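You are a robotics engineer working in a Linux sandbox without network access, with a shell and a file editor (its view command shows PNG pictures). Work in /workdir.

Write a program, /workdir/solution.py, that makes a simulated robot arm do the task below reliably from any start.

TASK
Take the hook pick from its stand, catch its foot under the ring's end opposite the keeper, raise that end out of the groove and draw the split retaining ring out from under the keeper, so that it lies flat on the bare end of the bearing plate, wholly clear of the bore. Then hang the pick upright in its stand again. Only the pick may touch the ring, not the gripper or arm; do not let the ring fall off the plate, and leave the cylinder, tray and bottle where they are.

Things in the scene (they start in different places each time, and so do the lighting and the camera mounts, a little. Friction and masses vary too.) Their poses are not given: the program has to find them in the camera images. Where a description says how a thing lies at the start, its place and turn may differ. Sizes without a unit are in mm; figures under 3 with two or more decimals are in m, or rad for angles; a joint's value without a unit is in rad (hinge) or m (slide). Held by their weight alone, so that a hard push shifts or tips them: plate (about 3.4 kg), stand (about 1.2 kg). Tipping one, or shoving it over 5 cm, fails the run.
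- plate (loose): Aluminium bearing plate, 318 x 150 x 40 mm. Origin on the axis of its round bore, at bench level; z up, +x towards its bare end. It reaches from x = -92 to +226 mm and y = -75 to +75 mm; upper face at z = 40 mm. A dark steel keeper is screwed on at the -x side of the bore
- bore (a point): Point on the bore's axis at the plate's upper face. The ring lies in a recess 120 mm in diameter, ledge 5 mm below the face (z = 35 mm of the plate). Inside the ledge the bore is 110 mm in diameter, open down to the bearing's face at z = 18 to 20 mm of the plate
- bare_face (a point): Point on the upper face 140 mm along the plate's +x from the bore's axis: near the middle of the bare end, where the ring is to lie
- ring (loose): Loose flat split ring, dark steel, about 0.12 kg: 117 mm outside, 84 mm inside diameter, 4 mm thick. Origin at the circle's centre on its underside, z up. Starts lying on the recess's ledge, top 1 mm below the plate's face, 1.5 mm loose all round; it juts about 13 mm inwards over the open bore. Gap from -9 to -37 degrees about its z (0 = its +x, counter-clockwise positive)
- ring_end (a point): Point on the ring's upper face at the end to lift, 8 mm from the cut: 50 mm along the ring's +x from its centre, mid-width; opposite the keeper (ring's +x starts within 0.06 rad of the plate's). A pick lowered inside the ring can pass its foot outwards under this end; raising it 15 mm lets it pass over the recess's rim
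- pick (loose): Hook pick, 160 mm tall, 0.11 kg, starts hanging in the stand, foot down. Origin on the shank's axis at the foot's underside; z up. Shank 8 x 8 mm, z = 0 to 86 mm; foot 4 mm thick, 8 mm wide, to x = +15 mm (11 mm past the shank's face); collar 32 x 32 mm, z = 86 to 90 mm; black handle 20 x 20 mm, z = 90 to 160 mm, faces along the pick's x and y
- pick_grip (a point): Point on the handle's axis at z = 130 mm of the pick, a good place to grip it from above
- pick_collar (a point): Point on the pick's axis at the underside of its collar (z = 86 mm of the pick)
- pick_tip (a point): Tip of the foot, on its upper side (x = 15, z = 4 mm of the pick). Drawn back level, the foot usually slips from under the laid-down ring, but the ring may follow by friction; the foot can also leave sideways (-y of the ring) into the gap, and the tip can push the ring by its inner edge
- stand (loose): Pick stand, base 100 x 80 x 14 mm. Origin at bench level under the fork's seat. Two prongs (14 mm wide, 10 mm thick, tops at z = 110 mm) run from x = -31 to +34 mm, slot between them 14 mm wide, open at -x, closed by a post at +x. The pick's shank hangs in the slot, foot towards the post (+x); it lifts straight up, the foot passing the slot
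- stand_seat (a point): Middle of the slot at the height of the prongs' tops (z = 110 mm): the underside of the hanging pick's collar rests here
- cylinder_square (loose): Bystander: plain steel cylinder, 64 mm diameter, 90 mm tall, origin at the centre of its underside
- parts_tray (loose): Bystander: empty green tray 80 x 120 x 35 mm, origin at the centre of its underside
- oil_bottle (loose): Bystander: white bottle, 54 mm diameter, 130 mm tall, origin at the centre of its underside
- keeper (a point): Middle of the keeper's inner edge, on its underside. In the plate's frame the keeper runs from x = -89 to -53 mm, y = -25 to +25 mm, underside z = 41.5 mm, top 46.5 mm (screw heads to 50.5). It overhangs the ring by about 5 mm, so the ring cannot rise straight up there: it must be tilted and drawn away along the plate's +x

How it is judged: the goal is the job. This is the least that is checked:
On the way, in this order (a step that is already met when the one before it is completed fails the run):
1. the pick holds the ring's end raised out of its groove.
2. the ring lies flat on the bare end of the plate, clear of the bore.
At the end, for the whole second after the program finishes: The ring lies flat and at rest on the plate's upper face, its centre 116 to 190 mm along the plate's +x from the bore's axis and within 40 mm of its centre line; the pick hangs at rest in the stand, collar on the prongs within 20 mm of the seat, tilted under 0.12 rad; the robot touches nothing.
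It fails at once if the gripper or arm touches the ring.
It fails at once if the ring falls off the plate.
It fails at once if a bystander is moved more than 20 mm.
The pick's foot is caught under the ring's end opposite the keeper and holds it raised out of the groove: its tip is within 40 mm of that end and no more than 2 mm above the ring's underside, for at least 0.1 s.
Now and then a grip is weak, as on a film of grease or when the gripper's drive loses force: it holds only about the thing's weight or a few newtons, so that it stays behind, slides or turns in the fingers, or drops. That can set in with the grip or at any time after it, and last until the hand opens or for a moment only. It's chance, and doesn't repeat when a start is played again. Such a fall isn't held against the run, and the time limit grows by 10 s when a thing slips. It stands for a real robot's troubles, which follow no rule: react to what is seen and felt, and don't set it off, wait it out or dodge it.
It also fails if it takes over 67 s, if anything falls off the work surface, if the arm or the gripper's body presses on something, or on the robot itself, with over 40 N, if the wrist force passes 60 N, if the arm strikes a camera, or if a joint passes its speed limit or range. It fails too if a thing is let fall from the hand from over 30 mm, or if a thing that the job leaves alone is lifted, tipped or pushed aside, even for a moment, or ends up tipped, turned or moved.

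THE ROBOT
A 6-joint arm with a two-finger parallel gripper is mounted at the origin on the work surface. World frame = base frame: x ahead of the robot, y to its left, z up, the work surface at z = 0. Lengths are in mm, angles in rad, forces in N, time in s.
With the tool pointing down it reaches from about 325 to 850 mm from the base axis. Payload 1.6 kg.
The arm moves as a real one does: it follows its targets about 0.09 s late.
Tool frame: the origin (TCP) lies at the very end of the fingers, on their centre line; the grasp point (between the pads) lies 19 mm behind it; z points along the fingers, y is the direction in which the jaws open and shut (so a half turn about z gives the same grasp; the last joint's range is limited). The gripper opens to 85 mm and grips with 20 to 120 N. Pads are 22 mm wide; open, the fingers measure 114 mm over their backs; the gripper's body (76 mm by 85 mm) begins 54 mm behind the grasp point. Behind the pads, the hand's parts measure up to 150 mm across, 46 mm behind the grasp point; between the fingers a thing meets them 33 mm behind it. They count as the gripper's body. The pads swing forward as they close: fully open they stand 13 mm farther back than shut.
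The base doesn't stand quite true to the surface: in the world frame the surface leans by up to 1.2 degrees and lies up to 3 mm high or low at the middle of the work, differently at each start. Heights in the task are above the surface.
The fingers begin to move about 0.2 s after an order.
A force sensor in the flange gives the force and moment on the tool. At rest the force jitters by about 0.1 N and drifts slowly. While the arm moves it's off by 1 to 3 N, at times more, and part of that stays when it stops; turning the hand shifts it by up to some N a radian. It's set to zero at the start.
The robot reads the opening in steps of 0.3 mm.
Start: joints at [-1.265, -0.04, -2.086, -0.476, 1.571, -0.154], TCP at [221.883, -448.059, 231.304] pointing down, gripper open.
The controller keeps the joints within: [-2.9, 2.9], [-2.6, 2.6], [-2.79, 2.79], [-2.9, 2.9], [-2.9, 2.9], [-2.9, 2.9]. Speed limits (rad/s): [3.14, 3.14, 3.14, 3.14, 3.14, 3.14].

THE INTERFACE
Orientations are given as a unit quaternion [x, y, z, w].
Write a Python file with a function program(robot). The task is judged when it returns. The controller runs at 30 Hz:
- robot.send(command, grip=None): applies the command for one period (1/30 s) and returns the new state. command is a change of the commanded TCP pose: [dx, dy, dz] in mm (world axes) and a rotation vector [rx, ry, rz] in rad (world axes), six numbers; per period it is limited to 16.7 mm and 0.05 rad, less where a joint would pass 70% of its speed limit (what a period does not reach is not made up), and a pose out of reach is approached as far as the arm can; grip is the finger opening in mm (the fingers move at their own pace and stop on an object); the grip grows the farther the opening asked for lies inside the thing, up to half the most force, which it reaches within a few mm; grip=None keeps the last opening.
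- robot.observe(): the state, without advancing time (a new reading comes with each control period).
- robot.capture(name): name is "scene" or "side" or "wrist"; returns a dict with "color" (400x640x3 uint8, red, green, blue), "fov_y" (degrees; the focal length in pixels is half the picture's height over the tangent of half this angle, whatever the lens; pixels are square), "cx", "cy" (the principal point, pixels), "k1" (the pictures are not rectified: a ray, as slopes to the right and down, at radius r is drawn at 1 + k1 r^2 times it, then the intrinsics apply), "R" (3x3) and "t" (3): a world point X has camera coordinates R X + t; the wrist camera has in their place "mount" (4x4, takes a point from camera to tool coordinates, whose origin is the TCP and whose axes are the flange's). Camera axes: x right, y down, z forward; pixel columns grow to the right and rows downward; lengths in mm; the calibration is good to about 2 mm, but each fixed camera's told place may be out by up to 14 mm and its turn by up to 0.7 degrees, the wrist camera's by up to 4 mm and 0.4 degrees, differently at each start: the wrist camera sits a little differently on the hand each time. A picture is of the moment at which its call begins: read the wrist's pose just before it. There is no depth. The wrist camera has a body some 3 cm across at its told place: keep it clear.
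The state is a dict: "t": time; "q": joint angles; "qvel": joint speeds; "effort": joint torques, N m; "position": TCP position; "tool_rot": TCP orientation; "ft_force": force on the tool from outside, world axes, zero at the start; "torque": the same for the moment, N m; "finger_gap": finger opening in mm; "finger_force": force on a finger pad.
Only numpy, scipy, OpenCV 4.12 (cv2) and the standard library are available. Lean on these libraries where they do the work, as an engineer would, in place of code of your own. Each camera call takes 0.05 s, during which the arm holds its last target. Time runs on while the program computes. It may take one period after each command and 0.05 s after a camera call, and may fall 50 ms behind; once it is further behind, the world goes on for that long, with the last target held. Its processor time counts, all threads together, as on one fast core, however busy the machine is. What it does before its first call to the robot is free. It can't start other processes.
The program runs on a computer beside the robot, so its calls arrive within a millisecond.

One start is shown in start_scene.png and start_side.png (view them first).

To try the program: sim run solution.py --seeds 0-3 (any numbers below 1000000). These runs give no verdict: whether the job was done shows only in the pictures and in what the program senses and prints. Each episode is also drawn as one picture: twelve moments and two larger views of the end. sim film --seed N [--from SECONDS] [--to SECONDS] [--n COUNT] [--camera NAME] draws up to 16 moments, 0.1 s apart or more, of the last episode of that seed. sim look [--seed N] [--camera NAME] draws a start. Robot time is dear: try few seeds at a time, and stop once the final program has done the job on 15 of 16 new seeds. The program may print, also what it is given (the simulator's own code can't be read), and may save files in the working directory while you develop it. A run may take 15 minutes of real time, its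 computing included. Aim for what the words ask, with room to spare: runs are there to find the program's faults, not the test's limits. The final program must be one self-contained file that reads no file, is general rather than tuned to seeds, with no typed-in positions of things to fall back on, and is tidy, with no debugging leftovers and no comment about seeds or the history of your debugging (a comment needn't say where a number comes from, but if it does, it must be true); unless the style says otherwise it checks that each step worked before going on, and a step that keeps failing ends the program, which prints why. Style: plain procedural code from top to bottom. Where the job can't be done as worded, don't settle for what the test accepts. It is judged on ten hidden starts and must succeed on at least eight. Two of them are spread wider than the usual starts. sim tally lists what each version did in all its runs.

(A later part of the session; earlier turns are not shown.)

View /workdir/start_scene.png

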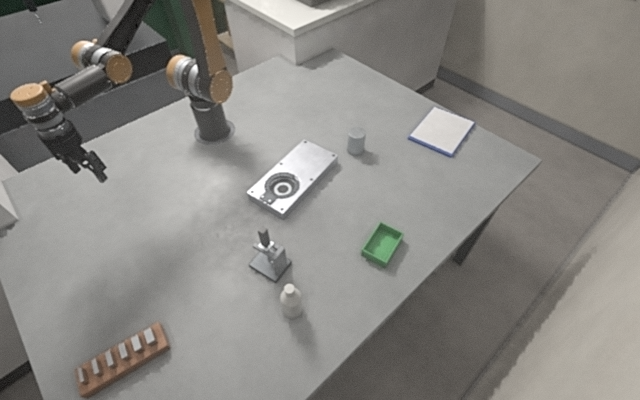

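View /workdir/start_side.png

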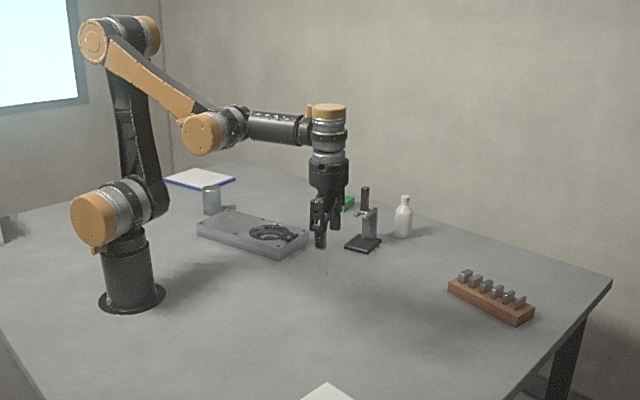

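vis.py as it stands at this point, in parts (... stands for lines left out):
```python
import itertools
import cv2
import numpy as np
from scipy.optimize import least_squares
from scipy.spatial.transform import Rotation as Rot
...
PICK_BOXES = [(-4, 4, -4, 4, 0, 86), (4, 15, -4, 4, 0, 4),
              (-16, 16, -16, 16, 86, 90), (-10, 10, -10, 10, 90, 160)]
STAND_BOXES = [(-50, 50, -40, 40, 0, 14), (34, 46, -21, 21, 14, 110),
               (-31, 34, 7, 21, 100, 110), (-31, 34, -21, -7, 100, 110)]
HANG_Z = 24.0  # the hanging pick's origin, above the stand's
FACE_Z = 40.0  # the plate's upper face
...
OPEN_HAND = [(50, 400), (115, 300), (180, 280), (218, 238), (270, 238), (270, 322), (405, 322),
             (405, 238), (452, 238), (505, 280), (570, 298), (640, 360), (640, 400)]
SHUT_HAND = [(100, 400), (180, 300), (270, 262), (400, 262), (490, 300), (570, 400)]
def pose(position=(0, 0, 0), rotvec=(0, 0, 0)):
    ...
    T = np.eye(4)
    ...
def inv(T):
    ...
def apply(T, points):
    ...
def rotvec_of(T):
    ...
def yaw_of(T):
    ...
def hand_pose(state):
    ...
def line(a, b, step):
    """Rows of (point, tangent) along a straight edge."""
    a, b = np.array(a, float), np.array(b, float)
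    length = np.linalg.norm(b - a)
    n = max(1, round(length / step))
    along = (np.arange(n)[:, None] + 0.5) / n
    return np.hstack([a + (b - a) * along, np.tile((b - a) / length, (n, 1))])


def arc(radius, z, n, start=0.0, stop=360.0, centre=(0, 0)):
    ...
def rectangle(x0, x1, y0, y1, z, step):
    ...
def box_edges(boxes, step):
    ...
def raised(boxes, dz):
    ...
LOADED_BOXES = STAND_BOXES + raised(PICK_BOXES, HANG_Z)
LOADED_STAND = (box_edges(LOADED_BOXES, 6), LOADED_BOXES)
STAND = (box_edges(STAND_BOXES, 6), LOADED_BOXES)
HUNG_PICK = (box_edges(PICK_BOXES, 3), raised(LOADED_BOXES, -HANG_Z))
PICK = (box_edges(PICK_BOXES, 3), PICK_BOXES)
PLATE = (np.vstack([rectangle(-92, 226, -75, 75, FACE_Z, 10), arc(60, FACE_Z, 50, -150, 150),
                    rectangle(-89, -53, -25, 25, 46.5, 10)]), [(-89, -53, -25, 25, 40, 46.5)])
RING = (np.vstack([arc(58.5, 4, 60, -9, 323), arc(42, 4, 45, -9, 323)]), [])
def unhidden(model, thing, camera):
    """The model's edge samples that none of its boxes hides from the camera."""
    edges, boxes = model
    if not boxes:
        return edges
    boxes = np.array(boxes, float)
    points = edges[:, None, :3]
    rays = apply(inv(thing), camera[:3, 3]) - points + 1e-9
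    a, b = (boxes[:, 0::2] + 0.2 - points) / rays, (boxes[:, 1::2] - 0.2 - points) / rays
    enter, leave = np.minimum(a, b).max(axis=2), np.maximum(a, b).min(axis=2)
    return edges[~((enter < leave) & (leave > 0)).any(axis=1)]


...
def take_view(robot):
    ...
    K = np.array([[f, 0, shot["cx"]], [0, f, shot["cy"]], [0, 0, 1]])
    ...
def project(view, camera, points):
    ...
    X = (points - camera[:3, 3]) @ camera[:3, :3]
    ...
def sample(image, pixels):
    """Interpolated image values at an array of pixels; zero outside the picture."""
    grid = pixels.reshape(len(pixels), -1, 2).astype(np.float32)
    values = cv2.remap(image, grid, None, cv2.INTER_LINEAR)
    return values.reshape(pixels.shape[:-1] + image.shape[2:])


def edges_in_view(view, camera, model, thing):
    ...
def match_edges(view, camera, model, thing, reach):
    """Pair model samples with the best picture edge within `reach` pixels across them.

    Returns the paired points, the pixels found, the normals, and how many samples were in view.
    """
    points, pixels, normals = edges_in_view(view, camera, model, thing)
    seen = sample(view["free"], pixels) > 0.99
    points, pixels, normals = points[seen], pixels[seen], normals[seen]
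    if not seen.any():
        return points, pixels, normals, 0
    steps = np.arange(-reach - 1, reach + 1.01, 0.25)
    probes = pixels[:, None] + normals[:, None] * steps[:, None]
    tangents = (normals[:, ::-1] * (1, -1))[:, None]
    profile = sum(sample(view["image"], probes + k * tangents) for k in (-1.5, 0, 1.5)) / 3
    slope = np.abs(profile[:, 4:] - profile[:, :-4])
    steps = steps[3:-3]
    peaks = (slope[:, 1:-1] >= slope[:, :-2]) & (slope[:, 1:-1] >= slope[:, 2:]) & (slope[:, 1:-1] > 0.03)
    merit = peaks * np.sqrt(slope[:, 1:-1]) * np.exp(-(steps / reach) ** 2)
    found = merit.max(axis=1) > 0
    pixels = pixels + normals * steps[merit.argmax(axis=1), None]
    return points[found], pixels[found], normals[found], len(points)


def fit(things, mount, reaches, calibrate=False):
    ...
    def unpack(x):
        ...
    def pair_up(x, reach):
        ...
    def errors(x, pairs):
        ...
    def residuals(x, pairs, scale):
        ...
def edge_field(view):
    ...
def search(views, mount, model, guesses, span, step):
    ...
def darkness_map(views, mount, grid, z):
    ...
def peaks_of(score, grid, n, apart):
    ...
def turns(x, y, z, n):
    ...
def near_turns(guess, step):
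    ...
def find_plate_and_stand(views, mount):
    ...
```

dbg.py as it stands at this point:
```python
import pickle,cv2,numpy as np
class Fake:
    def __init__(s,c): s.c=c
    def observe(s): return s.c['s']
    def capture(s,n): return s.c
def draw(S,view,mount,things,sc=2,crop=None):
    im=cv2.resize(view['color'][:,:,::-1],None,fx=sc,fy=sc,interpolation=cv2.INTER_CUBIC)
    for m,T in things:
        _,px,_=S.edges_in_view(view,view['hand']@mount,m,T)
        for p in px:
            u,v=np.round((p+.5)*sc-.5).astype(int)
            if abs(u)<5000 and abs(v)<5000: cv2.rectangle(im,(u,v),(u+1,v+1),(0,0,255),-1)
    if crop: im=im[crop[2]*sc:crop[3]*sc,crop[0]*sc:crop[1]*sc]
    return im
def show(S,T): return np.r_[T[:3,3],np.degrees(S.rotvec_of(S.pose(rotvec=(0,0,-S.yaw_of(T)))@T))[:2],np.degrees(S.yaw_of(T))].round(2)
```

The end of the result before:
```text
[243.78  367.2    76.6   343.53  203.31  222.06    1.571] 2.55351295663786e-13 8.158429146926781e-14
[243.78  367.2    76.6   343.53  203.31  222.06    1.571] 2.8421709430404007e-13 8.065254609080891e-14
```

```bash
cd /workdir; cat > solution.py <<'E'
"""Draw a split retaining ring out of its groove with a hook pick, then hang the pick up again.

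Things are found by fitting edge models to wrist-camera pictures. Moves near them are guarded by
the force sensor, and the pick's pose in the fingers is measured again after each step.
Lengths are in mm, angles in rad, forces in N; poses are 4x4 matrices.
"""
import cv2
import numpy as np
from scipy.optimize import least_squares
from scipy.spatial.transform import Rotation as Rot

# Shapes as boxes (x0, x1, y0, y1, z0, z1) in each thing's own frame.
PICK_BOXES = [(-4, 4, -4, 4, 0, 86), (4, 15, -4, 4, 0, 4),
              (-16, 16, -16, 16, 86, 90), (-10, 10, -10, 10, 90, 160)]
STAND_BOXES = [(-50, 50, -40, 40, 0, 14), (34, 46, -21, 21, 14, 110),
               (-31, 34, 7, 21, 100, 110), (-31, 34, -21, -7, 100, 110)]
KEEPER_BOX = (-89, -53, -25, 25, 40, 46.5)

# Heights above the bench.
BEARING_Z, LEDGE_Z, FACE_Z, PRONG_Z = 19.0, 35.0, 40.0, 110.0
# Heights of the pick's foot above the bench.
HANG_Z = 24.0     # hanging in the stand
UNDER_Z = 26.0    # between the bearing and the ring's underside
DRAW_Z = 47.0     # with the ring's end raised over the rim
HOVER_Z = 58.0    # just clear of everything on the plate
CARRY_Z = 145.0   # clear of everything on the bench

RING_GOAL_X = 148.0  # where the ring's centre is to lie along the plate
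GRIP_Z = 113.0       # height on the pick that the fingertips reach down to
PAD_SETBACK = 19.0   # from the fingertips back to the grasp point
SHUT, LOOSE, OPEN, WIDE = 10.0, 30.0, 52.0, 85.0  # finger openings
WEAK_FORCE = 35.0    # a sound grip presses with about 60 N
TRIES = 4

# The arm's dimensions, fitted to its own joint and pose readings.
SHOULDER_Z, UPPER_ARM, FOREARM, SIDE_OFFSET, WRIST_LINK, HAND = 243.78, 367.2, 343.53, 76.6, 203.31, 222.06
JOINT_RANGE = np.array([2.9, 2.6, 2.79, 2.9, 2.9, 2.9]) - 0.08

# What the hand hides in the wrist picture, as outlines in pixels.
OPEN_HAND = [(50, 400), (115, 300), (180, 280), (218, 238), (270, 238), (270, 322), (405, 322),
             (405, 238), (452, 238), (505, 280), (570, 298), (640, 360), (640, 400)]
SHUT_HAND = [(80, 400), (150, 295), (260, 275), (280, 243), (390, 243), (410, 275), (520, 295), (590, 400)]


class Failed(Exception):
    """The job cannot go on."""


class Dropped(Exception):
    """The pick is no longer in the fingers."""


# ---------------------------------------------------------------- poses

def pose(position=(0, 0, 0), rotvec=(0, 0, 0)):
    T = np.eye(4)
    T[:3, :3] = cv2.Rodrigues(np.array(rotvec, float))[0]
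    T[:3, 3] = position
    return T


def upright(x, y, z, yaw=0.0):
    return pose((x, y, z), (0, 0, yaw))


def inv(T):
    return np.linalg.inv(T)


def apply(T, points):
    return np.asarray(points, float) @ T[:3, :3].T + T[:3, 3]


def yaw_of(T):
    return np.arctan2(T[1, 0], T[0, 0])


def difference(a, b):
    """The shift and turn, in world axes, that take pose a to pose b."""
    return np.r_[b[:3, 3] - a[:3, 3], Rot.from_matrix(b[:3, :3] @ a[:3, :3].T).as_rotvec()]


def hand_pose(state):
    return pose(state["position"], Rot.from_quat(state["tool_rot"]).as_rotvec())


DOWN = pose(rotvec=(np.pi, 0, 0))
# Hand poses on the pick, best first: jaws along the foot resist the ring's drag without friction.
GRIPS = [upright(0, 0, GRIP_Z, yaw) @ DOWN for yaw in (-np.pi / 2, np.pi / 2, 0, np.pi)]


# ---------------------------------------------------------------- arm

def forward(q):
    """The hand's pose for given joint angles."""
    return (upright(0, 0, SHOULDER_Z, q[0]) @ pose(rotvec=(0, q[1], 0))
            @ pose((0, 0, UPPER_ARM), (0, -q[2], 0)) @ pose((0, SIDE_OFFSET, FOREARM), (0, q[3], 0))
            @ upright(0, 0, WRIST_LINK, q[4]) @ pose(rotvec=(np.pi / 2, 0, 0))
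            @ upright(0, 0, HAND, q[5] + np.pi / 2))


def joints_for(hand):
    """Elbow-up joint angles for a hand pose; None if out of reach, out of range or too low."""
    wrist = hand[:3, 3] - HAND * hand[:3, 2]
    radius = np.hypot(*wrist[:2])
    if radius < 200:
        return None
    base = np.arctan2(wrist[1], wrist[0]) - np.arcsin(SIDE_OFFSET / radius)
    tool, wrist = apply(upright(0, 0, 0, -base), [hand[:3, 2], wrist])
    pitch = np.arctan2(-tool[2], tool[0])
    out, height = wrist[0] - WRIST_LINK * np.sin(pitch), wrist[2] - WRIST_LINK * np.cos(pitch)
    cosine = (out ** 2 + (height - SHOULDER_Z) ** 2 - UPPER_ARM ** 2 - FOREARM ** 2) / (2 * UPPER_ARM * FOREARM)
    if abs(cosine) > 0.97 or height < 130 or abs(tool[1]) > 0.96:
        return None
    bend = np.arccos(cosine)
    shoulder = np.arctan2(out, height - SHOULDER_Z) - np.arctan2(FOREARM * np.sin(bend), UPPER_ARM + FOREARM * cosine)
    q = np.array([base, shoulder, -bend, pitch - shoulder - bend, np.arccos(-tool[1]), 0])
    q[5] = yaw_of(inv(forward(q)) @ hand)
    return q if (np.abs(q) < JOINT_RANGE).all() else None


def reachable(*hands):
    """Whether the arm can pass through these nearby hand poses without a joint wrapping round."""
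    joints = [joints_for(hand) for hand in hands]
    return all(q is not None for q in joints) and np.ptp(joints, axis=0).max() < 2


def wait(robot, periods, grip=None):
    for _ in range(periods):
        state = robot.send(np.zeros(6), grip)
    return state


def set_fingers(robot, opening):
    """Order an opening and wait for the fingers to get there, or to the pick's handle."""
    travel = abs(robot.observe()["finger_gap"] - max(opening, 20))
    return wait(robot, 10 + int(travel / 4), opening)


def follow(robot, path, speed, limit, least_time=0.1, watch_grip=False):
    """Run smoothly along path(0..1) at a mean speed in mm/s; return whether the end was reached.

    Stops early if the force changes by more than `limit`, or with `watch_grip` if the grip weakens.
    """
    rough = np.array([difference(path(u), path(u + 0.1)) for u in np.arange(10) / 10])
    length, angle = (10 * np.linalg.norm(part, axis=1).max() for part in (rough[:, :3], rough[:, 3:]))
    duration = max(length / speed, angle / 0.85, np.sqrt(length / 300), np.sqrt(angle / 1.2), least_time)
    progress = (1 - np.cos(np.linspace(0, np.pi, int(duration * 30) + 2))) / 2
    force, target = np.array(robot.observe()["ft_force"]), path(0)
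    for u in np.r_[progress[1:], np.ones(4)]:
        previous, target = target, path(u)
        state = robot.send(difference(previous, target))
        if np.linalg.norm(state["ft_force"] - force) > limit:
            robot.send(difference(target, hand_pose(state)))  # take back what the arm has yet to follow
            wait(robot, 5)
            return False
        if watch_grip and state["finger_force"] < WEAK_FORCE:
            wait(robot, 6)
            return False
    return True


def move(robot, goal, speed=200, limit=12, watch_grip=False):
    """Straight guarded move of the hand; returns whether it got there."""
    start = hand_pose(robot.observe())
    delta = difference(start, goal)

    def path(u):
        T = pose(rotvec=u * delta[3:]) @ start
        T[:3, 3] = start[:3, 3] + u * delta[:3]
        return T

    return follow(robot, path, speed, limit, watch_grip=watch_grip)


def rise(robot, height):
    """Lift the hand straight up to at least this height."""
    hand = hand_pose(robot.observe())
    if hand[2, 3] < height and not move(robot, upright(0, 0, height - hand[2, 3]) @ hand):
        raise Failed("the hand is caught on something as it rises")


def swing(robot, goal):
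    """Move through free space with the joints interpolated, which keeps them in range."""
    start, end = np.array(robot.observe()["q"]), joints_for(goal)
    if end is None:
        raise Failed(f"the arm cannot reach {goal[:3, 3].round()}")
    if not follow(robot, lambda u: forward(start + u * (end - start)), 290, 30, np.abs(end - start).max() / 1.2):
        raise Failed("the hand struck something on its way")


# ---------------------------------------------------------------- edge models

def line(a, b, step):
    """Rows of (point, tangent) along a straight edge."""
    a, b = np.array(a, float), np.array(b, float)
    length = np.linalg.norm(b - a)
    n = max(1, round(length / step))
    along = (np.arange(n)[:, None] + 0.5) / n
    return np.hstack([a + (b - a) * along, np.tile((b - a) / length, (n, 1))])


def arc(radius, z, n, start, stop):
    """Rows of (point, tangent) along a level arc; its ends are in degrees."""
    a = np.radians(start + (stop - start) * (np.arange(n) + 0.5) / n)
    return np.c_[radius * np.cos(a), radius * np.sin(a), 0 * a + z, -np.sin(a), np.cos(a), 0 * a]


def rectangle(x0, x1, y0, y1, z, step):
    corners = [(x0, y0, z), (x1, y0, z), (x1, y1, z), (x0, y1, z)]
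    return np.vstack([line(corners[i - 1], corners[i], step) for i in range(4)])


def box_edges(boxes, step):
    rows = []
    for x0, x1, y0, y1, z0, z1 in boxes:
        rows += [rectangle(x0, x1, y0, y1, z, step) for z in (z0, z1)]
        rows += [line((x, y, z0), (x, y, z1), step) for x in (x0, x1) for y in (y0, y1)]
    return np.vstack(rows)


def raised(boxes, dz):
    return [(*box[:4], box[4] + dz, box[5] + dz) for box in boxes]


# A model is (edge samples, boxes that may hide them).
LOADED_BOXES = STAND_BOXES + raised(PICK_BOXES, HANG_Z)
LOADED_STAND = (box_edges(LOADED_BOXES, 6), LOADED_BOXES)
STAND = (box_edges(STAND_BOXES, 5), LOADED_BOXES)
HUNG_PICK = (box_edges(PICK_BOXES, 3), raised(LOADED_BOXES, -HANG_Z))
PICK = (box_edges(PICK_BOXES, 3), PICK_BOXES)
PLATE = (np.vstack([rectangle(-92, 226, -75, 75, FACE_Z, 10), arc(60, FACE_Z, 50, -150, 150),
                    rectangle(*KEEPER_BOX[:4], KEEPER_BOX[5], 10)]), [KEEPER_BOX])
RING = (np.vstack([arc(58.5, 4, 60, -9, 323), arc(42, 4, 45, -9, 323)]), [])


def thinned(model, n):
    return model[0][::n], model[1]


def unhidden(model, thing, camera):
    """The model's edge samples that none of its boxes hides from the camera."""
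    edges, boxes = model
    if not boxes:
        return edges
    boxes, points = np.array(boxes, float), edges[:, None, :3]
    rays = apply(inv(thing), camera[:3, 3]) - points + 1e-9
    a, b = (boxes[:, 0::2] + 0.2 - points) / rays, (boxes[:, 1::2] - 0.2 - points) / rays
    enter, leave = np.minimum(a, b).max(axis=2), np.maximum(a, b).min(axis=2)
    return edges[~((enter < leave) & (leave > 0)).any(axis=1)]


# ---------------------------------------------------------------- pictures

def take_view(robot):
    """An undistorted wrist picture, with the hand's pose at that moment."""
    state = robot.observe()
    shot = robot.capture("wrist")
    height, width = shot["color"].shape[:2]
    f = height / 2 / np.tan(np.radians(shot["fov_y"]) / 2)
    K = np.array([[f, 0, shot["cx"]], [0, f, shot["cy"]], [0, 0, 1]])
    color = cv2.undistort(shot["color"], K, np.array([shot["k1"], 0, 0, 0]))
    image = cv2.GaussianBlur(np.log(cv2.cvtColor(color, cv2.COLOR_RGB2GRAY).astype(np.float32) + 20), (0, 0), 0.7)
    free = np.zeros((height, width), np.float32)
    free[4:-4, 4:-4] = 1
    cv2.fillPoly(free, [np.array(OPEN_HAND if state["finger_gap"] > 70 else SHUT_HAND)], 0)
    # The edge field holds each pixel's edge direction as a doubled angle, with a saturating strength.
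    a, b = cv2.Sobel(image, -1, 1, 0) / 8, cv2.Sobel(image, -1, 0, 1) / 8
    weight = free / (a * a + b * b + 0.03 ** 2)
    field = cv2.GaussianBlur(cv2.merge([(a * a - b * b) * weight, 2 * a * b * weight]), (0, 0), 1.2)
    return {"color": color, "image": image, "free": free, "field": field, "K": K,
            "usual": np.median(image[::4, ::4][free[::4, ::4] > 0]),
            "hand": hand_pose(state), "mount": np.array(shot["mount"], float)}


def project(view, mount, points):
    """Pixels of world points."""
    camera = view["hand"] @ mount
    X = (points - camera[:3, 3]) @ camera[:3, :3]
    return X[..., :2] / np.maximum(X[..., 2:], 1) * view["K"][0, 0] + view["K"][:2, 2]


def sample(image, pixels):
    """Interpolated image values at an array of pixels; zero outside the picture."""
    values = cv2.remap(image, pixels.reshape(len(pixels), -1, 2).astype(np.float32), None, cv2.INTER_LINEAR)
    return values.reshape(pixels.shape[:-1] + image.shape[2:])


def edges_in_view(view, mount, model, thing):
    """The model's visible samples: their points, and their pixels and unit normals in the picture."""
    edges = unhidden(model, thing, view["hand"] @ mount)
    pixels = project(view, mount, apply(thing, edges[:, :3]))
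    along = project(view, mount, apply(thing, edges[:, :3] + edges[:, 3:])) - pixels
    normals = along[:, ::-1] * (1, -1) / (np.linalg.norm(along, axis=1, keepdims=True) + 1e-9)
    seen = sample(view["free"], pixels) > 0.99
    return edges[seen, :3], pixels[seen], normals[seen]


def match_edges(view, mount, model, thing, reach):
    """Pair model samples with the best picture edge within `reach` pixels across them.

    Returns the paired points, the pixels found, their normals, and how many samples were in view.
    """
    points, pixels, normals = edges_in_view(view, mount, model, thing)
    if not len(points):
        return points, pixels, normals, 0
    steps = np.arange(-reach - 1, reach + 1.01, 0.25)
    probes = pixels[:, None] + normals[:, None] * steps[:, None]
    tangents = (normals[:, ::-1] * (1, -1))[:, None]
    profile = sum(sample(view["image"], probes + k * tangents) for k in (-1.5, 0, 1.5)) / 3
    slope = np.abs(profile[:, 4:] - profile[:, :-4])
    steps, middle = steps[3:-3], slope[:, 1:-1]
    peaks = (middle >= slope[:, :-2]) & (middle >= slope[:, 2:]) & (middle > 0.03)
    merit = peaks * np.sqrt(middle) * np.exp(-(steps / reach) ** 2)
    found = peaks.any(axis=1)
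    pixels = pixels + normals * steps[merit.argmax(axis=1), None]
    return points[found], pixels[found], normals[found], len(points)


def fit_together(things, mount, reaches, mount_spread=(0, 0, 0, 0, 0, 0)):
    """Fit poses, and as far as its spread allows the camera's mount, to the pictures' edges.

    Each thing is (views, model, first guess, the guess's six spreads, the frame these refer to).
    Returns the poses, the mount, and per thing the share of its samples that lie on picture edges.
    """
    spreads = np.array([thing[3] for thing in things] + [mount_spread], float)
    varied = spreads > 0

    def unpack(x):
        changes = np.zeros_like(spreads)
        changes[varied] = x * spreads[varied]
        moves = [pose(d[:3], d[3:]) for d in changes]
        return [axes @ m @ inv(axes) @ guess for (_, _, guess, _, axes), m in zip(things, moves)], mount @ moves[-1]

    def pair_up(x, reach):
        poses, camera = unpack(x)
        return [(i, view, *match_edges(view, camera, thing[1], poses[i], reach))
                for i, thing in enumerate(things) for view in thing[0]]

    def residuals(x, pairs, scale):
        poses, camera = unpack(x)
        errors = np.concatenate([((project(view, camera, apply(poses[i], points)) - pixels) * normals).sum(axis=1)
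                                 for i, view, points, pixels, normals, _ in pairs]) / scale
        return np.r_[0.6 * np.sign(errors) * np.sqrt(np.log1p(errors ** 2)), x]  # Cauchy loss, plain prior

    x = np.zeros(varied.sum())
    for reach in reaches:
        x = least_squares(residuals, x, args=(pair_up(x, reach), reach / 4), max_nfev=5, ftol=1e-3).x
    pairs = pair_up(x, 1.5)
    shares = [sum(len(p[2]) for p in pairs if p[0] == i) / max(sum(p[5] for p in pairs if p[0] == i), 40)
              for i in range(len(things))]
    return *unpack(x), shares


def fit(views, mount, model, guess, spread, axes=None, reaches=(4, 3, 2)):
    """Fit one thing; returns its pose and the share of its samples that lie on picture edges."""
    poses, _, shares = fit_together([(views, model, guess, spread, guess if axes is None else axes)], mount, reaches)
    return poses[0], shares[0]


def level_shifts(span, step):
    ticks = np.arange(-span, span + 0.1, step)
    return np.array([(x, y, 0) for x in ticks for y in ticks])


def search(views, mount, model, guesses, shifts=np.zeros((1, 3))):
    """Try each guess at each world shift; return (pose, score) of the best match to the edge fields."""
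    best = (None, -np.inf)
    for guess in guesses:
        total, count = np.zeros(len(shifts)), 0
        for view in views:
            points, _, normals = edges_in_view(view, mount, model, guess)
            if len(points):
                nx, ny = normals.T
                field = sample(view["field"], project(view, mount, apply(guess, points) + shifts[:, None]))
                total += field[..., 0] @ (nx * nx - ny * ny) + field[..., 1] @ (2 * nx * ny)
                count += len(points)
        score = total.max() / max(count, 0.3 * len(model[0]) * len(views))
        if score > best[1]:
            best = (pose(shifts[total.argmax()]) @ guess, score)
    return best


def turns(x, y, z, n):
    return [upright(x, y, z, yaw) for yaw in np.arange(n) * 2 * np.pi / n]


def near_turns(guess, step):
    return [guess @ upright(0, 0, 0, k * step) for k in range(-2, 3)]


# A level grid over the bench within the arm's reach, for maps.
CELL = 5.0
GRID = np.dstack(np.meshgrid(np.arange(100, 900, CELL), np.arange(-750, 750, CELL), [0.0]))


def darkness_map(views, mount, z):
    """Per grid cell at height z: how dark and colourless it is in all the views that see it."""
    least, seen = 1, 0
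    for view in views:
        pixels = project(view, mount, GRID + (0, 0, z))
        free = sample(view["free"], pixels)
        grey = np.ptp(sample(view["color"], pixels), axis=2) < 25
        dark = np.clip((view["usual"] - sample(view["image"], pixels)) / 0.45, 0, 1) * grey
        least, seen = np.minimum(least, np.maximum(dark, 1 - free)), seen + free
    return least * np.minimum(seen / 1.5, 1)


def peaks_of(score, n, apart):
    """The (x, y) of a map's n highest peaks that lie at least `apart` from each other."""
    score, found = score.copy(), []
    for _ in range(n):
        found.append(GRID.reshape(-1, 3)[score.argmax(), :2])
        score[np.linalg.norm(GRID[..., :2] - found[-1], axis=2) < apart] = -np.inf
    return found


def over_plate(plate, points, margin):
    local = apply(inv(plate), points)
    return (np.abs(local[..., 0] - 67) < 159 + margin) & (np.abs(local[..., 1]) < 75 + margin)


# ---------------------------------------------------------------- finding things

def find_plate(views, mount):
    """Rough pose of the plate: a dark band within a bright one marks the bore."""
    radius = np.hypot(*np.mgrid[-15:16, -15:16]) * CELL
    dark_band, bright_band = (radius > 35) & (radius < 58), (radius > 63) & (radius < 75)
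    kernel = bright_band / bright_band.sum() - dark_band / dark_band.sum()
    score = 0
    for view in views:
        pixels = project(view, mount, GRID + (0, 0, FACE_Z))
        brightness = (sample(view["image"], pixels) - view["usual"]) * sample(view["free"], pixels)
        score = score + cv2.filter2D(brightness, -1, kernel)
    guesses = [T for x, y in peaks_of(score, 3, 100) for T in turns(x, y, 0, 60)]
    plate, _ = search(views, mount, PLATE, guesses, level_shifts(4, 4))
    return search(views, mount, PLATE, near_turns(plate, 0.025), level_shifts(6, 2))[0]


def find_stand(views, mount, plate):
    """Rough pose of the stand: the pick's black handle above the dark base marks it."""
    handle = np.mean([darkness_map(views, mount, z) for z in (135, 155, 175)], axis=0)
    score = cv2.blur(handle, (3, 3)) * cv2.blur(darkness_map(views, mount, 14), (15, 15))
    score[over_plate(plate, GRID, 25)] = 0
    guesses = [T for x, y in peaks_of(score, 3, 45) for T in turns(x, y, 0, 24)]
    stand, _ = search(views, mount, thinned(LOADED_STAND, 2), guesses, level_shifts(28, 4))
    return search(views, mount, LOADED_STAND, near_turns(stand, 0.06), level_shifts(6, 2))[0]


def fit_scene(scene, views):
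    """Fit plate, stand and camera mount together; returns whether both things match well."""
    spread = (8, 8, 4, 0.02, 0.02, 0.1)
    things = [(views, model, scene[name], spread, scene[name])
              for name, model in (("plate", PLATE), ("stand", LOADED_STAND))]
    (scene["plate"], scene["stand"]), scene["mount"], shares = fit_together(
        things, views[0]["mount"], (5, 3, 2, 2), (2, 2, 2, 0.004, 0.004, 0.004))
    return shares[0] > 0.8 and shares[1] > 0.68


def find_ring(views, scene):
    """The ring's centre (x, y) in the plate's frame."""
    plate, mount = scene["plate"], scene["mount"]
    centres = np.array([(x, y, 0) for x in np.arange(-2, 200, 2) for y in np.arange(-44, 45, 2)])
    centres[:, 2] = np.where(centres[:, 0] < 6, LEDGE_Z, FACE_Z)

    def brightness(view, radius):
        pixels = project(view, mount, apply(plate, centres[:, None] + arc(radius, 4, 36, -9, 323)[:, :3]))
        return sample(view["image"], pixels), sample(view["free"], pixels)

    # The ring is a band darker than the plate around it, and no brighter than what lies within.
    total, count = 0, 0
    for view in views:
        (outside, free), (outer, _), (inner, _), (inside, _) = (brightness(view, r) for r in (63, 55, 45, 38))
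        contrast = np.clip(outside - np.maximum(outer, inner), -0.3, 0.3) + 0.5 * np.clip(inside - inner, 0, 0.3)
        total, count = total + (contrast * free).sum(axis=1), count + free.sum(axis=1)
    guess = plate @ upright(*centres[(total / np.maximum(count, 20)).argmax()])
    ring, share = fit(views, mount, RING, guess, (4, 4, 1, 0.02, 0.05, 0))
    if share < 0.6:
        raise Failed("the ring is not to be seen on the plate")
    return (inv(plate) @ ring)[:2, 3]


def ring_is_laid(scene):
    x, y = scene["ring"]
    return 124 < x < 186 and abs(y) < 35


def find_hung_pick(views, scene):
    """The pose of the pick if it hangs in the stand, else None."""
    stand, mount = scene["stand"], scene["mount"]
    guesses = [T for yaw in (0, np.pi) for T in near_turns(stand @ upright(0, 0, HANG_Z, yaw), 0.08)]
    shifts = np.array([(x, y, 0) for x in np.arange(-18, 19, 1.5) for y in (-2, 0, 2)]) @ stand[:3, :3].T
    guess, _ = search(views, mount, HUNG_PICK, guesses, shifts)
    pick, share = fit(views, mount, HUNG_PICK, guess, (3, 2, 0.5, 0.01, 0.01, 0.06))
    handle = apply(pick, [(0, 0, z) for z in range(120, 160, 5)])
    dark = all(np.median(sample(v["image"], project(v, mount, handle))) < v["usual"] - 0.1 for v in views)
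    return pick if share > 0.65 and dark else None


def find_fallen_pick(views, scene):
    """The pose of the pick lying on the bench or on the plate, else None."""
    mount, middle = scene["mount"], upright(0, 0, -125)  # guesses turn about the handle's middle
    away_from_stand = np.abs(apply(inv(scene["stand"]), GRID)[..., :2]).max(axis=2) > 45
    found = []
    for floor in (0, FACE_Z):
        handle = darkness_map(views, mount, floor + 20)
        score = cv2.blur(handle, (3, 3)) - cv2.blur(handle, (13, 13))
        score[~away_from_stand | (over_plate(scene["plate"], GRID, 15 if floor else -15) != (floor > 0))] = -1
        for x, y in peaks_of(score, 3, 45):
            guesses = [T @ pose((0, 0, height), (0, np.pi / 2 - slope, 0)) @ middle
                       for height, slope in ((13, -0.085), (21, 0.14)) for T in turns(x, y, floor, 36)]
            found.append(search(views, mount, thinned(PICK, 3), guesses, level_shifts(28, 4)))
    fits = []
    for rough, _ in sorted(found, key=lambda item: -item[1])[:2]:
        fits.append(refit_fallen_pick(views, scene, rough))
    pick, score = max(fits, key=lambda item: item[1])
    return pick if score > 0.3 else None


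def refit_fallen_pick(views, scene, rough):
    """Refine a lying pick's pose, trying the foot towards each side; returns (pose, score)."""
    mount, middle = scene["mount"], upright(0, 0, 125)
    shifts = np.vstack([level_shifts(6, 2) + (0, 0, dz) for dz in (-8, -4, 0, 4, 8)])
    guesses = [rough @ middle @ pose(rotvec=(a, b, 0)) @ inv(middle)
               for a in (-0.08, -0.04, 0, 0.04, 0.08) for b in (-0.08, -0.04, 0, 0.04, 0.08)]
    pick, _ = search(views, mount, thinned(PICK, 2), guesses, shifts)
    spread = (5, 5, 5, 0.1, 0.1, 0.1)
    pick, _ = fit(views, mount, PICK, pick, spread, pick @ middle)
    pick, _ = search(views, mount, PICK, [pick @ T for T in turns(0, 0, 0, 4)])
    pick, _ = fit(views, mount, PICK, pick, spread, pick @ middle, (2, 2))
    return search(views, mount, PICK, [pick])


def check_grip(robot, scene):
    """Measure the pick's pose in the fingers; returns the view and how far its foot has slipped."""
    if not 16 < robot.observe()["finger_gap"] < 24:
        raise Dropped
    view, mount = take_view(robot), scene["mount"]
    expected, pads = view["hand"] @ scene["held"], view["hand"] @ upright(0, 0, -PAD_SETBACK)
    # Between flat pads the pick can only slide and turn in their plane.
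    guesses = [pads @ pose(rotvec=(0, a, 0)) @ inv(pads) @ expected for a in np.arange(-20, 21) * 0.025]
    slid, best = search([view], mount, PICK, guesses, np.outer(np.arange(-12, 50, 1.5), -expected[:3, 2]))
    stayed = search([view], mount, PICK, [expected], np.outer([-1.5, 0, 1.5], expected[:3, 2]))[1]
    pick, _ = fit([view], mount, PICK, slid if best > stayed + 0.08 else expected,
                  (0.3, 0.5, 3, 0.005, 0.03, 0.005), pads, (2, 2))
    slip = np.linalg.norm(pick[:3, 3] - expected[:3, 3])
    if slip < 2.5:  # within the noise of the measurement
        return view, 0.0
    scene["held"] = inv(view["hand"]) @ pick
    return view, slip


def grip_is_weak(robot, slip):
    return slip > 5 or robot.observe()["finger_force"] < WEAK_FORCE


# ---------------------------------------------------------------- steps of the job

def survey(robot):
    """Look over the bench from above and find plate, stand and ring."""
    views, scene = [], {}
    for viewpoints in ([(470, -280), (470, 0), (470, 280)], [(330, 420), (600, 0), (330, -420)]):
        for x, y in viewpoints:
            swing(robot, upright(x, y, 420) @ DOWN)
            views.append(take_view(robot))
        scene["plate"] = find_plate(views, views[0]["mount"])
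        scene["stand"] = find_stand(views, views[0]["mount"], scene["plate"])
        if fit_scene(scene, views):
            scene["ring"], scene["overview"] = find_ring(views, scene), views
            return scene
    raise Failed("plate and stand could not both be found")


def choose_grip(scene, pick):
    """The best grip with which the arm can work both at the stand and along the plate."""
    for grip in GRIPS:
        if (reachable(pick @ grip, pick @ upright(0, 0, 170) @ grip)
                and reachable(*[scene["stand"] @ upright(0, 0, z) @ grip for z in (HANG_Z, CARRY_Z)])
                and reachable(*[scene["plate"] @ upright(x, 0, UNDER_Z, yaw) @ grip for x, yaw in ((0, 0), (190, 0.3))])):
            return grip
    raise Failed("no grip on the pick lets the arm reach both stand and plate")


def look_at_stand(robot, scene, grip):
    """Two views of the stand from above, ending with the fingertips just over the handle."""
    above = [scene["stand"] @ upright(0, 0, HANG_Z + dz) @ grip for dz in (160, 70)]
    swing(robot, above[0])
    views = [take_view(robot)]
    if not move(robot, above[1]):
        raise Failed("something is in the way above the stand")
    return views + [take_view(robot)]


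def locate_hung_pick(robot, scene):
    """Measure stand and pick from close by; the first time, also calibrate the camera's mount."""
    views = look_at_stand(robot, scene, choose_grip(scene, scene["stand"] @ upright(0, 0, HANG_Z)))
    if "overview" in scene and not fit_scene(scene, scene.pop("overview") + views):
        raise Failed("the stand does not match its model from close by")
    scene["stand"], _ = fit(views, scene["mount"], STAND, scene["stand"], (2, 2, 1, 0.003, 0.003, 0.02))
    return find_hung_pick(views, scene)


def grasp(robot, scene, pick):
    """Close the fingers on the pick, whose world pose is given."""
    state = set_fingers(robot, SHUT)
    if not 16 < state["finger_gap"] < 24:
        raise Dropped
    # The jaws centre the handle and turn it square to their faces.
    held = inv(hand_pose(state)) @ pick
    face = max((sign * held[:3, i] for i in (0, 1) for sign in (1, -1)), key=lambda normal: normal[1])
    pads = upright(0, 0, -PAD_SETBACK)
    held = pads @ pose(rotvec=np.cross(face, (0, 1, 0))) @ inv(pads) @ held
    held[1, 3] = 0
    scene["held"] = held


def carry(robot, scene, pick_goal, speed=200, limit=12, watch_grip=False):
    """Straight guarded move that brings the held pick to a world pose."""
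    return move(robot, pick_goal @ inv(scene["held"]), speed, limit, watch_grip)


def pick_in(robot, scene, name):
    """The held pick's pose in the frame of the plate or the stand."""
    return inv(scene[name]) @ hand_pose(robot.observe()) @ scene["held"]


def seat_pick(robot, scene):
    """With the shank in the slot, lower the pick until its collar rests on the prongs, and let go."""
    for clearance, speed in ((30, 90), (7, 35), (-4, 9)):
        check_grip(robot, scene)
        now = pick_in(robot, scene, "stand")
        goal = upright(now[0, 3], now[1, 3], HANG_Z + clearance, yaw_of(now))
        if now[2, 3] > goal[2, 3] and not carry(robot, scene, scene["stand"] @ goal, speed, 4):
            break
    check_grip(robot, scene)
    if pick_in(robot, scene, "stand")[2, 3] > HANG_Z + 12:
        raise Failed("the pick sticks in the stand's slot")
    set_fingers(robot, OPEN)


def take_pick(robot, scene, pick):
    """Grip the hanging pick and lift it out of the slot; returns False, with it hung again, if it slips."""
    grip = scene["grip"] = choose_grip(scene, pick)
    if np.linalg.norm(difference(hand_pose(robot.observe()), pick @ grip)[3:]) > 0.5:
        swing(robot, pick @ upright(0, 0, 90) @ grip)
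    robot.send(np.zeros(6), OPEN)
    if not (move(robot, pick @ upright(0, 0, 8) @ grip, 100, 8) and move(robot, pick @ grip, 30, 8)):
        raise Failed("the fingers met something on their way to the handle")
    grasp(robot, scene, pick)
    for lift in (20, 70):
        lifted = carry(robot, scene, pick @ upright(0, 0, lift), 100, 8, watch_grip=True)
        if grip_is_weak(robot, check_grip(robot, scene)[1]) or not lifted:
            print("The grip on the pick is poor: putting it back to grip it again.")
            seat_pick(robot, scene)
            return False
    if not carry(robot, scene, pick @ upright(0, 0, CARRY_Z - HANG_Z), 150, 8):
        raise Failed("the pick catches in the stand")
    return True


def hang_pick(robot, scene, yaw=0.0):
    """Carry the pick over the stand, feel its foot into the slot, and seat it."""
    swing(robot, scene["stand"] @ upright(0, 0, CARRY_Z, yaw) @ inv(scene["held"]))
    for sideways in (0, 3, -3, 6, -6):
        for _ in range(TRIES):
            if check_grip(robot, scene)[1] < 5:
                break
            carry(robot, scene, scene["stand"] @ upright(0, sideways, PRONG_Z + 20, yaw))
        carry(robot, scene, scene["stand"] @ upright(0, sideways, PRONG_Z + 7, yaw), 60, 5)
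        if carry(robot, scene, scene["stand"] @ upright(0, sideways, PRONG_Z - 8, yaw), 14, 4):
            seat_pick(robot, scene)
            return
        carry(robot, scene, scene["stand"] @ upright(0, sideways, PRONG_Z + 9, yaw), 60, 30)
    raise Failed("the pick's foot does not find the stand's slot")


def regrip_standing(robot, scene):
    """Stand the pick on its foot where it is over the plate, ease the fingers, and grip it afresh."""
    print("The grip on the pick is poor: standing it down to grip it again.")
    now = pick_in(robot, scene, "plate")
    x, y, z = now[:3, 3]
    tip = np.hypot(*apply(now, (15, 0, 0))[:2])
    floor = FACE_Z if tip > 60 else LEDGE_Z if tip > 55 else BEARING_Z
    standing = scene["plate"] @ upright(x, y, floor, yaw_of(now))
    carry(robot, scene, standing @ upright(0, 0, np.clip(z - floor, 1, 6)), 40, 4)
    carry(robot, scene, standing @ upright(0, 0, -3), 9, 4)
    set_fingers(robot, LOOSE)
    move(robot, standing @ scene["grip"], 80, 6)
    grasp(robot, scene, standing)
    check_grip(robot, scene)


def work(robot, scene, goal, speed, limit=6):
    """Bring the pick to a pose in the plate's frame, renewing a poor grip; returns False if blocked."""
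    for _ in range(TRIES):
        arrived = carry(robot, scene, scene["plate"] @ goal, speed, limit, watch_grip=True)
        scene["view"], slip = check_grip(robot, scene)
        if grip_is_weak(robot, slip):
            regrip_standing(robot, scene)
        elif arrived and not slip:
            return True
        now = pick_in(robot, scene, "plate")
        if now[2, 3] < goal[2, 3] - 1:  # regain the height before going on
            carry(robot, scene, scene["plate"] @ upright(0, 0, goal[2, 3] - now[2, 3]) @ now, 30, limit)
        speed = min(speed, 25)
    return False


def draw_ring(robot, scene):
    """From above the ring: hook it, or push it if it is already out, and draw it onto the bare end."""
    x, y = scene["ring"]
    in_groove = x < 7
    heading = 0.12 if in_groove else 0.25  # a little to the side away from the ring's gap

    def inside_ring(radius, z, ring_x=x):
        return upright(ring_x, y, z, heading) @ upright(radius, 0, 0)

    low, high = (UNDER_Z, DRAW_Z) if in_groove else (FACE_Z + 1.5, FACE_Z + 1.5)
    if not work(robot, scene, inside_ring(16, HOVER_Z), 150):
        return
    scene["plate"], share = fit([scene["view"]], scene["mount"], PLATE, scene["plate"], (3, 3, 1.5, 0.004, 0.004, 0.02))
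    if share < 0.7:
        raise Failed("the plate is not where it was")
    steps = [(inside_ring(16, low + 6), 50), (inside_ring(16, low), 12)]
    if in_groove:
        steps += [(inside_ring(36, low), 25), (inside_ring(37, high), 30)]
    shank = 38 if in_groove else 32
    steps += [(inside_ring(shank, high, ring_x), speed)
              for ring_x, speed in ((35, 25), (90, 45), (RING_GOAL_X, 50)) if ring_x > x]
    for goal, speed in steps:
        if not work(robot, scene, goal, speed, 9):
            print("The pick is blocked: backing out.")
            return
        if goal[0, 3] > 60 and find_ring([scene["view"]], scene)[0] < goal[0, 3] - 60:
            print("The ring has not come along: backing out.")
            return


def unhook(robot, scene):
    """Slope the foot so that the ring slides off it, draw it back and lift it clear."""
    now = pick_in(robot, scene, "plate")
    x, y, z = now[:3, 3]
    yaw = yaw_of(now)
    level = upright(x, y, np.clip(z, UNDER_Z, FACE_Z + 3.5), yaw)
    sloped = level @ pose((13, 0, 0), (0, 0.25, 0)) @ upright(-15, 0, 0)  # about the foot's tip
    back = upright(-27 * np.cos(yaw), -27 * np.sin(yaw), 0)
    clear = back @ upright(x, y, HOVER_Z + 5, yaw)
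    for goal, speed in ((sloped, 50), (back @ sloped, 50), (clear, 60)):
        if not work(robot, scene, goal, speed, 9):
            raise Failed("the pick cannot be drawn back from the ring")


def remove_ring(robot, scene):
    """Carry the pick to the plate and work the ring onto the bare end; ends with the pick raised."""
    swing(robot, scene["plate"] @ upright(*(scene["ring"] + (16, 2)), CARRY_Z, 0.12) @ inv(scene["held"]))
    for _ in range(TRIES):
        check_grip(robot, scene)
        draw_ring(robot, scene)
        unhook(robot, scene)
        scene["ring"] = find_ring([scene["view"]], scene)
        if ring_is_laid(scene):
            now = pick_in(robot, scene, "plate")
            if not carry(robot, scene, scene["plate"] @ upright(0, 0, CARRY_Z - now[2, 3]) @ now):
                raise Failed("the pick is caught as it leaves the plate")
            return
    raise Failed("the ring does not come to lie on the bare end")


def plan_rescue(scene, pick):
    """A hand pose on the lying pick, and a turn in the stand at which that grip can hang it."""
    middle = apply(pick, (0, 0, 130))
    floor = FACE_Z + 4 if over_plate(scene["plate"], middle, 20) else 0  # on the plate, stay above the ring
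    up = max(turns(0, 0, 0, 4), key=lambda T: (pick @ T)[2, 0])  # turns the pick's +x to its upper face
    for lean in (0.75, 0.6, 0.45, 0.3):
        for flip in (np.pi, 0):
            # Fingers from the upper face, leaning so that they point partly towards the foot.
            pads = pick @ up @ pose((0, 0, 130), (0, -np.pi / 2 - lean, 0)) @ upright(0, 0, 0, flip)
            hand = pads @ upright(0, 0, PAD_SETBACK)
            lowest = apply(inv(scene["plate"]), apply(hand, [(-11, 0, 0), (11, 0, 0)]))[:, 2].min()
            hand = pose((pick @ up)[:3, 0] * max(floor + 4 - lowest, 0)) @ hand
            if (hand @ scene["mount"])[2, 3] < floor + 80 or not reachable(hand, upright(0, 0, 280) @ hand):
                continue
            for yaw in (0, np.pi):
                if reachable(*[scene["stand"] @ upright(0, 0, z, yaw) @ inv(pick) @ hand for z in (HANG_Z, CARRY_Z + 40)]):
                    return hand, yaw
    raise Failed("the fallen pick lies where the arm cannot both grip it and hang it")


def look_around(robot, centre, height, spread):
    """Views of a place on the bench from both sides."""
    views = []
    yaw = np.arctan2(centre[1], centre[0])
    radius = np.clip(np.hypot(*centre[:2]), 400, 680)
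    for side in (-spread, spread):
        swing(robot, upright(0, 0, height, yaw) @ upright(radius, side, 0) @ DOWN)
        views.append(take_view(robot))
    return views


def rescue_pick(robot, scene, place):
    """Find the pick that fell near `place`, take it up and hang it in the stand."""
    views = look_around(robot, place, 330, 90)
    pick = find_fallen_pick(views, scene)
    if pick is None:
        views = look_around(robot, (scene["plate"][:3, 3] + scene["stand"][:3, 3]) / 2, 420, 170)
        pick = find_fallen_pick(views, scene)
    if pick is None:
        raise Failed("the fallen pick is not to be seen")
    pick, _ = refit_fallen_pick(look_around(robot, apply(pick, (0, 0, 80)), 230, 60), scene, pick)
    hand, yaw = plan_rescue(scene, pick)
    robot.send(np.zeros(6), OPEN)
    swing(robot, upright(0, 0, 220) @ hand)
    if not (move(robot, upright(0, 0, 30) @ hand, 170, 8) and move(robot, hand, 30, 5)):
        raise Failed("something is in the way of the fallen pick")
    grasp(robot, scene, pick)
    rise(robot, hand[2, 3] + 25)
    check_grip(robot, scene)
    rise(robot, 300)
    hang_pick(robot, scene, yaw)


def withdraw(robot):
    """Open the hand wide and lift it clear."""
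    set_fingers(robot, OPEN)
    rise(robot, 230)
    robot.send(np.zeros(6), WIDE)


def program(robot):
    try:
        scene = survey(robot)
        last_place = None
        for _ in range(2 * TRIES):
            try:
                pick = locate_hung_pick(robot, scene)
                if pick is None:
                    rescue_pick(robot, scene, scene["stand"][:3, 3] if last_place is None else last_place)
                elif ring_is_laid(scene):
                    print("Done: the ring lies on the bare end and the pick hangs in its stand.")
                    return
                elif take_pick(robot, scene, pick):
                    remove_ring(robot, scene)
                    hang_pick(robot, scene)
            except Dropped:
                print("The pick has slipped out of the fingers.")
                last_place = robot.observe()["position"]
            withdraw(robot)
        raise Failed("the pick keeps slipping")
    except Failed as reason:
        print(f"Stopped: {reason}.")
E
cat > t2.py <<'E'
import solution as S,time,sys
from dbg import *
np.set_printoptions(suppress=True,precision=2,linewidth=200)
for f in ('d/r_396834.pkl','d/r_388458.pkl'):
    caps,log=pickle.load(open(f,'rb')); V=[S.take_view(Fake(c)) for c in caps]
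    print('ik',max(np.abs(S.joints_for(S.hand_pose(s))-s['q']).max() for _,_,s in log))
    t=time.process_time();sc={}
    sc['plate']=S.find_plate(V[:3],V[0]['mount']);sc['stand']=S.find_stand(V[:3],V[0]['mount'],sc['plate'])
    print(S.fit_scene(sc,V[:3]),S.find_ring(V[:3],sc),time.process_time()-t)
    S.fit_scene(sc,V[:5]);print(show(S,sc['stand']))
    sc['stand'],sh=S.fit(V[3:5],sc['mount'],S.STAND,sc['stand'],(2,2,1,.003,.003,.02));print(show(S,sc['stand']),sh)
    pick=S.find_hung_pick(V[3:5],sc);print(show(S,S.inv(sc['stand'])@pick))
    class R(Fake):
        def send(s,*a): return s.c['s']
    S.grasp(R(caps[6]),sc,pick);h0=sc['held'];print(show(S,S.GRIPS[0]@h0))
    of=S.fit;osr=S.search
    for i in range(6,min(22,len(caps))):
        rec=[]
        def fit(*a,**k): r=of(*a,**k);rec.append(r);return r
        def sr(*a,**k): r=osr(*a,**k);rec.append(r);return r
        S.fit=fit;S.search=sr;sc['held']=h0;t=time.process_time()
        v,slip=S.check_grip(Fake(caps[i]),sc);t=time.process_time()-t
        S.fit=of;S.search=osr
        E=S.inv(v['hand']@h0)
        print(i,round(slip,1),show(S,E@rec[0][0]),np.array([r[1] for r in rec]),show(S,E@rec[2][0]),round(t,2),S.find_ring([v],sc) if 8<=i<=18 else '')
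E
sed -i 's/S.rotvec_of(S.pose(rotvec=(0,0,-S.yaw_of(T)))@T)/S.difference(np.eye(4),S.pose(rotvec=(0,0,-S.yaw_of(T)))@T)[3:]/; s/view\[.hand.\]@mount,m,T/mount,m,T/' dbg.py; OMP_NUM_THREADS=1 python3 t2.py
```

```text
ik 3.141931159689193e-13
True [0.66 0.24] 1.694974141
[ 454.8  -431.76   -3.74    0.6     0.89  -25.51]
[ 454.94 -431.01   -4.05    0.69    0.8   -25.9 ] 0.9048723897911833
[   1.67    1.45   23.64   -0.55    0.5  -178.1 ]
[  -0.      0.54    0.33   -0.2     0.   -180.  ]
6 0.0 [ 0.   13.15 -3.85  5.73 -0.    0.  ] [0.18 0.16 0.64] [-0.26  1.64  1.32  0.75  0.05 -0.04] 0.1 
7 3.2 [ 0.  0.  0. -0.  0.  0.] [0.45 0.45 0.94] [-0.48  2.09  2.38  0.96  0.09 -0.03] 0.1 
8 2.8 [ 0. -0. -0. -0. -0.  0.] [0.4  0.4  0.91] [-0.19  2.19  1.65  0.96  0.   -0.06] 0.1 [ 0.7  -0.22]
9 0.0 [-0.  0.  0.  0.  0.  0.] [0.33 0.33 0.85] [-0.34  1.62  1.43  0.7   0.06 -0.08] 0.09 [ 0.91 -0.76]
10 3.4 [ 0.  0.  0.  0. -0.  0.] [0.35 0.35 0.87] [-0.41  2.69  1.97  1.17  0.11 -0.04] 0.09 [ 0.43 -0.95]
11 0.0 [ 0.    3.29  3.04  1.43 -0.    0.  ] [0.37 0.35 0.92] [-0.34  1.04  1.09  0.42  0.13 -0.06] 0.09 [ 0.19 -0.79]
12 2.7 [-0.   -3.29 -1.46 -1.43  0.   -0.  ] [0.35 0.34 0.96] [-0.41  1.69  2.04  0.72  0.19 -0.11] 0.1 [-1.73  0.46]
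13 0.0 [-0.   -3.29 -1.46 -1.43  0.   -0.  ] [0.32 0.31 0.71] [-0.37 -0.56  1.03 -0.25  0.16 -0.06] 0.11 [47.68 -1.51]
14 0.0 [ 0.    3.29  3.04  1.43 -0.    0.  ] [0.36 0.36 0.74] [-0.27 -0.48  0.91 -0.2   0.1  -0.08] 0.1 [91.99 -0.2 ]
15 0.0 [ 0.  0.  0. -0.  0.  0.] [0.39 0.39 0.81] [-0.2   0.15  1.02  0.08  0.07 -0.09] 0.11 [148.42  -0.83]
16 0.0 [-0.   -3.29 -1.46 -1.43  0.   -0.  ] [0.47 0.45 0.88] [ 0.07 -2.2   0.18 -0.98 -0.   -0.02] 0.11 [152.83  -0.26]
17 4.5 [-0.  0. -0.  0. -0.  0.] [0.34 0.34 0.94] [-0.61  3.06  3.2   1.39  0.23 -0.07] 0.09 [155.67  -1.25]
18 3.2 [ 0. -0. -0.  0.  0. -0.] [0.37 0.37 0.82] [-0.29  1.98  2.51  0.91  0.03 -0.13] 0.09 [155.19  -1.07]
19 3.3 [ 0.  0. -0. -0. -0. -0.] [0.45 0.45 0.92] [-0.48  2.13  2.43  0.98  0.12 -0.03] 0.09 
20 0.0 [-0.   -3.29 -1.46 -1.43  0.   -0.  ] [0.4  0.38 0.92] [-0.04 -0.09  1.14 -0.03 -0.14 -0.01] 0.08 
21 0.0 [ 0.   19.68  1.47  8.59 -0.    0.  ] [0.15 0.13 0.62] [-0.29  1.47  1.56  0.68  0.08 -0.03] 0.09 
ik 3.1397107136399427e-13
True [0.33 0.3 ] 1.4336368079999993
[464.2  414.74  -0.96  -0.17   1.35  -1.14]
[463.79 414.69  -1.18  -0.05   1.2   -1.13] 0.953810623556582
[ 1.99  0.7  23.53 -0.33 -0.41  1.12]
[-0.    0.29  0.35 -0.19  0.    0.  ]
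6 0.0 [  0.    51.21 -35.82  22.92  -0.     0.  ] [0.12 0.08 0.68] [ 0.17  0.28  0.74  0.14  0.03 -0.01] 0.09 
7 0.0 [-0.  -0.  -1.5 -0.  -0.   0. ] [0.36 0.36 0.92] [ 0.12  0.57 -2.01  0.24  0.01  0.02] 0.1 
8 0.0 [-0.   0.  -1.5  0.   0.  -0. ] [0.41 0.41 0.95] [-0.01 -0.36 -1.41 -0.22  0.03 -0.04] 0.11 [ 0.07 -0.32]
9 0.0 [ 0.  -0.  -1.5 -0.  -0.  -0. ] [0.41 0.41 0.97] [ 0.12  0.06 -1.78 -0.03  0.05 -0.05] 0.12 [ 0.41 -0.66]
10 0.0 [ 0.   0.  -1.5 -0.  -0.  -0. ] [0.48 0.48 0.96] [-0.08  0.75 -2.26  0.26  0.03 -0.01] 0.12 [ 0.26 -0.77]
11 0.0 [ 0.    3.29 -4.44  1.43 -0.    0.  ] [0.43 0.42 0.87] [ 0.07  0.81 -2.05  0.31  0.02  0.04] 0.12 [ 0.65 -0.64]
12 0.0 [ 0.    3.29 -4.44  1.43 -0.    0.  ] [0.32 0.32 0.82] [-0.2  -0.13 -1.46 -0.12  0.17  0.08] 0.12 [ 0.37 -1.02]
13 0.0 [ 0.    3.29 -4.44  1.43 -0.    0.  ] [0.43 0.42 0.9 ] [-0.17  0.31 -1.86  0.08  0.09  0.05] 0.12 [-2.39  1.86]
14 0.0 [ 0.    3.29 -4.44  1.43 -0.    0.  ] [0.44 0.44 0.87] [-0.1   0.28 -1.86  0.05  0.1   0.08] 0.11 [93.7   1.85]
15 0.0 [ 0.    3.29 -4.44  1.43 -0.    0.  ] [0.45 0.45 0.88] [-0.01  0.11 -1.67 -0.04  0.05  0.07] 0.11 [147.41   1.36]
16 0.0 [ 0.  0. -3.  0. -0.  0.] [0.35 0.35 0.91] [ 0.16  0.2  -1.97  0.05 -0.    0.01] 0.11 [153.04   2.17]
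17 0.0 [ 0.  0. -3.  0.  0. -0.] [0.38 0.37 0.91] [ 0.23 -0.05 -1.98 -0.1  -0.1  -0.01] 0.11 [153.68   1.83]
18 0.0 [-0.   0.  -1.5 -0.   0.  -0. ] [0.3  0.3  0.84] [-0.1  -0.23 -1.33 -0.15  0.11  0.04] 0.14 [154.36   2.19]
19 0.0 [ 0.   0.  -1.5  0.  -0.  -0. ] [0.35 0.35 0.91] [ 0.15 -0.1  -1.83 -0.06  0.02  0.03] 0.14 
20 0.0 [ 0.  -0.  -1.5  0.   0.   0. ] [0.32 0.32 0.95] [ 0.01 -0.05 -1.67 -0.04  0.1   0.04] 0.14
```

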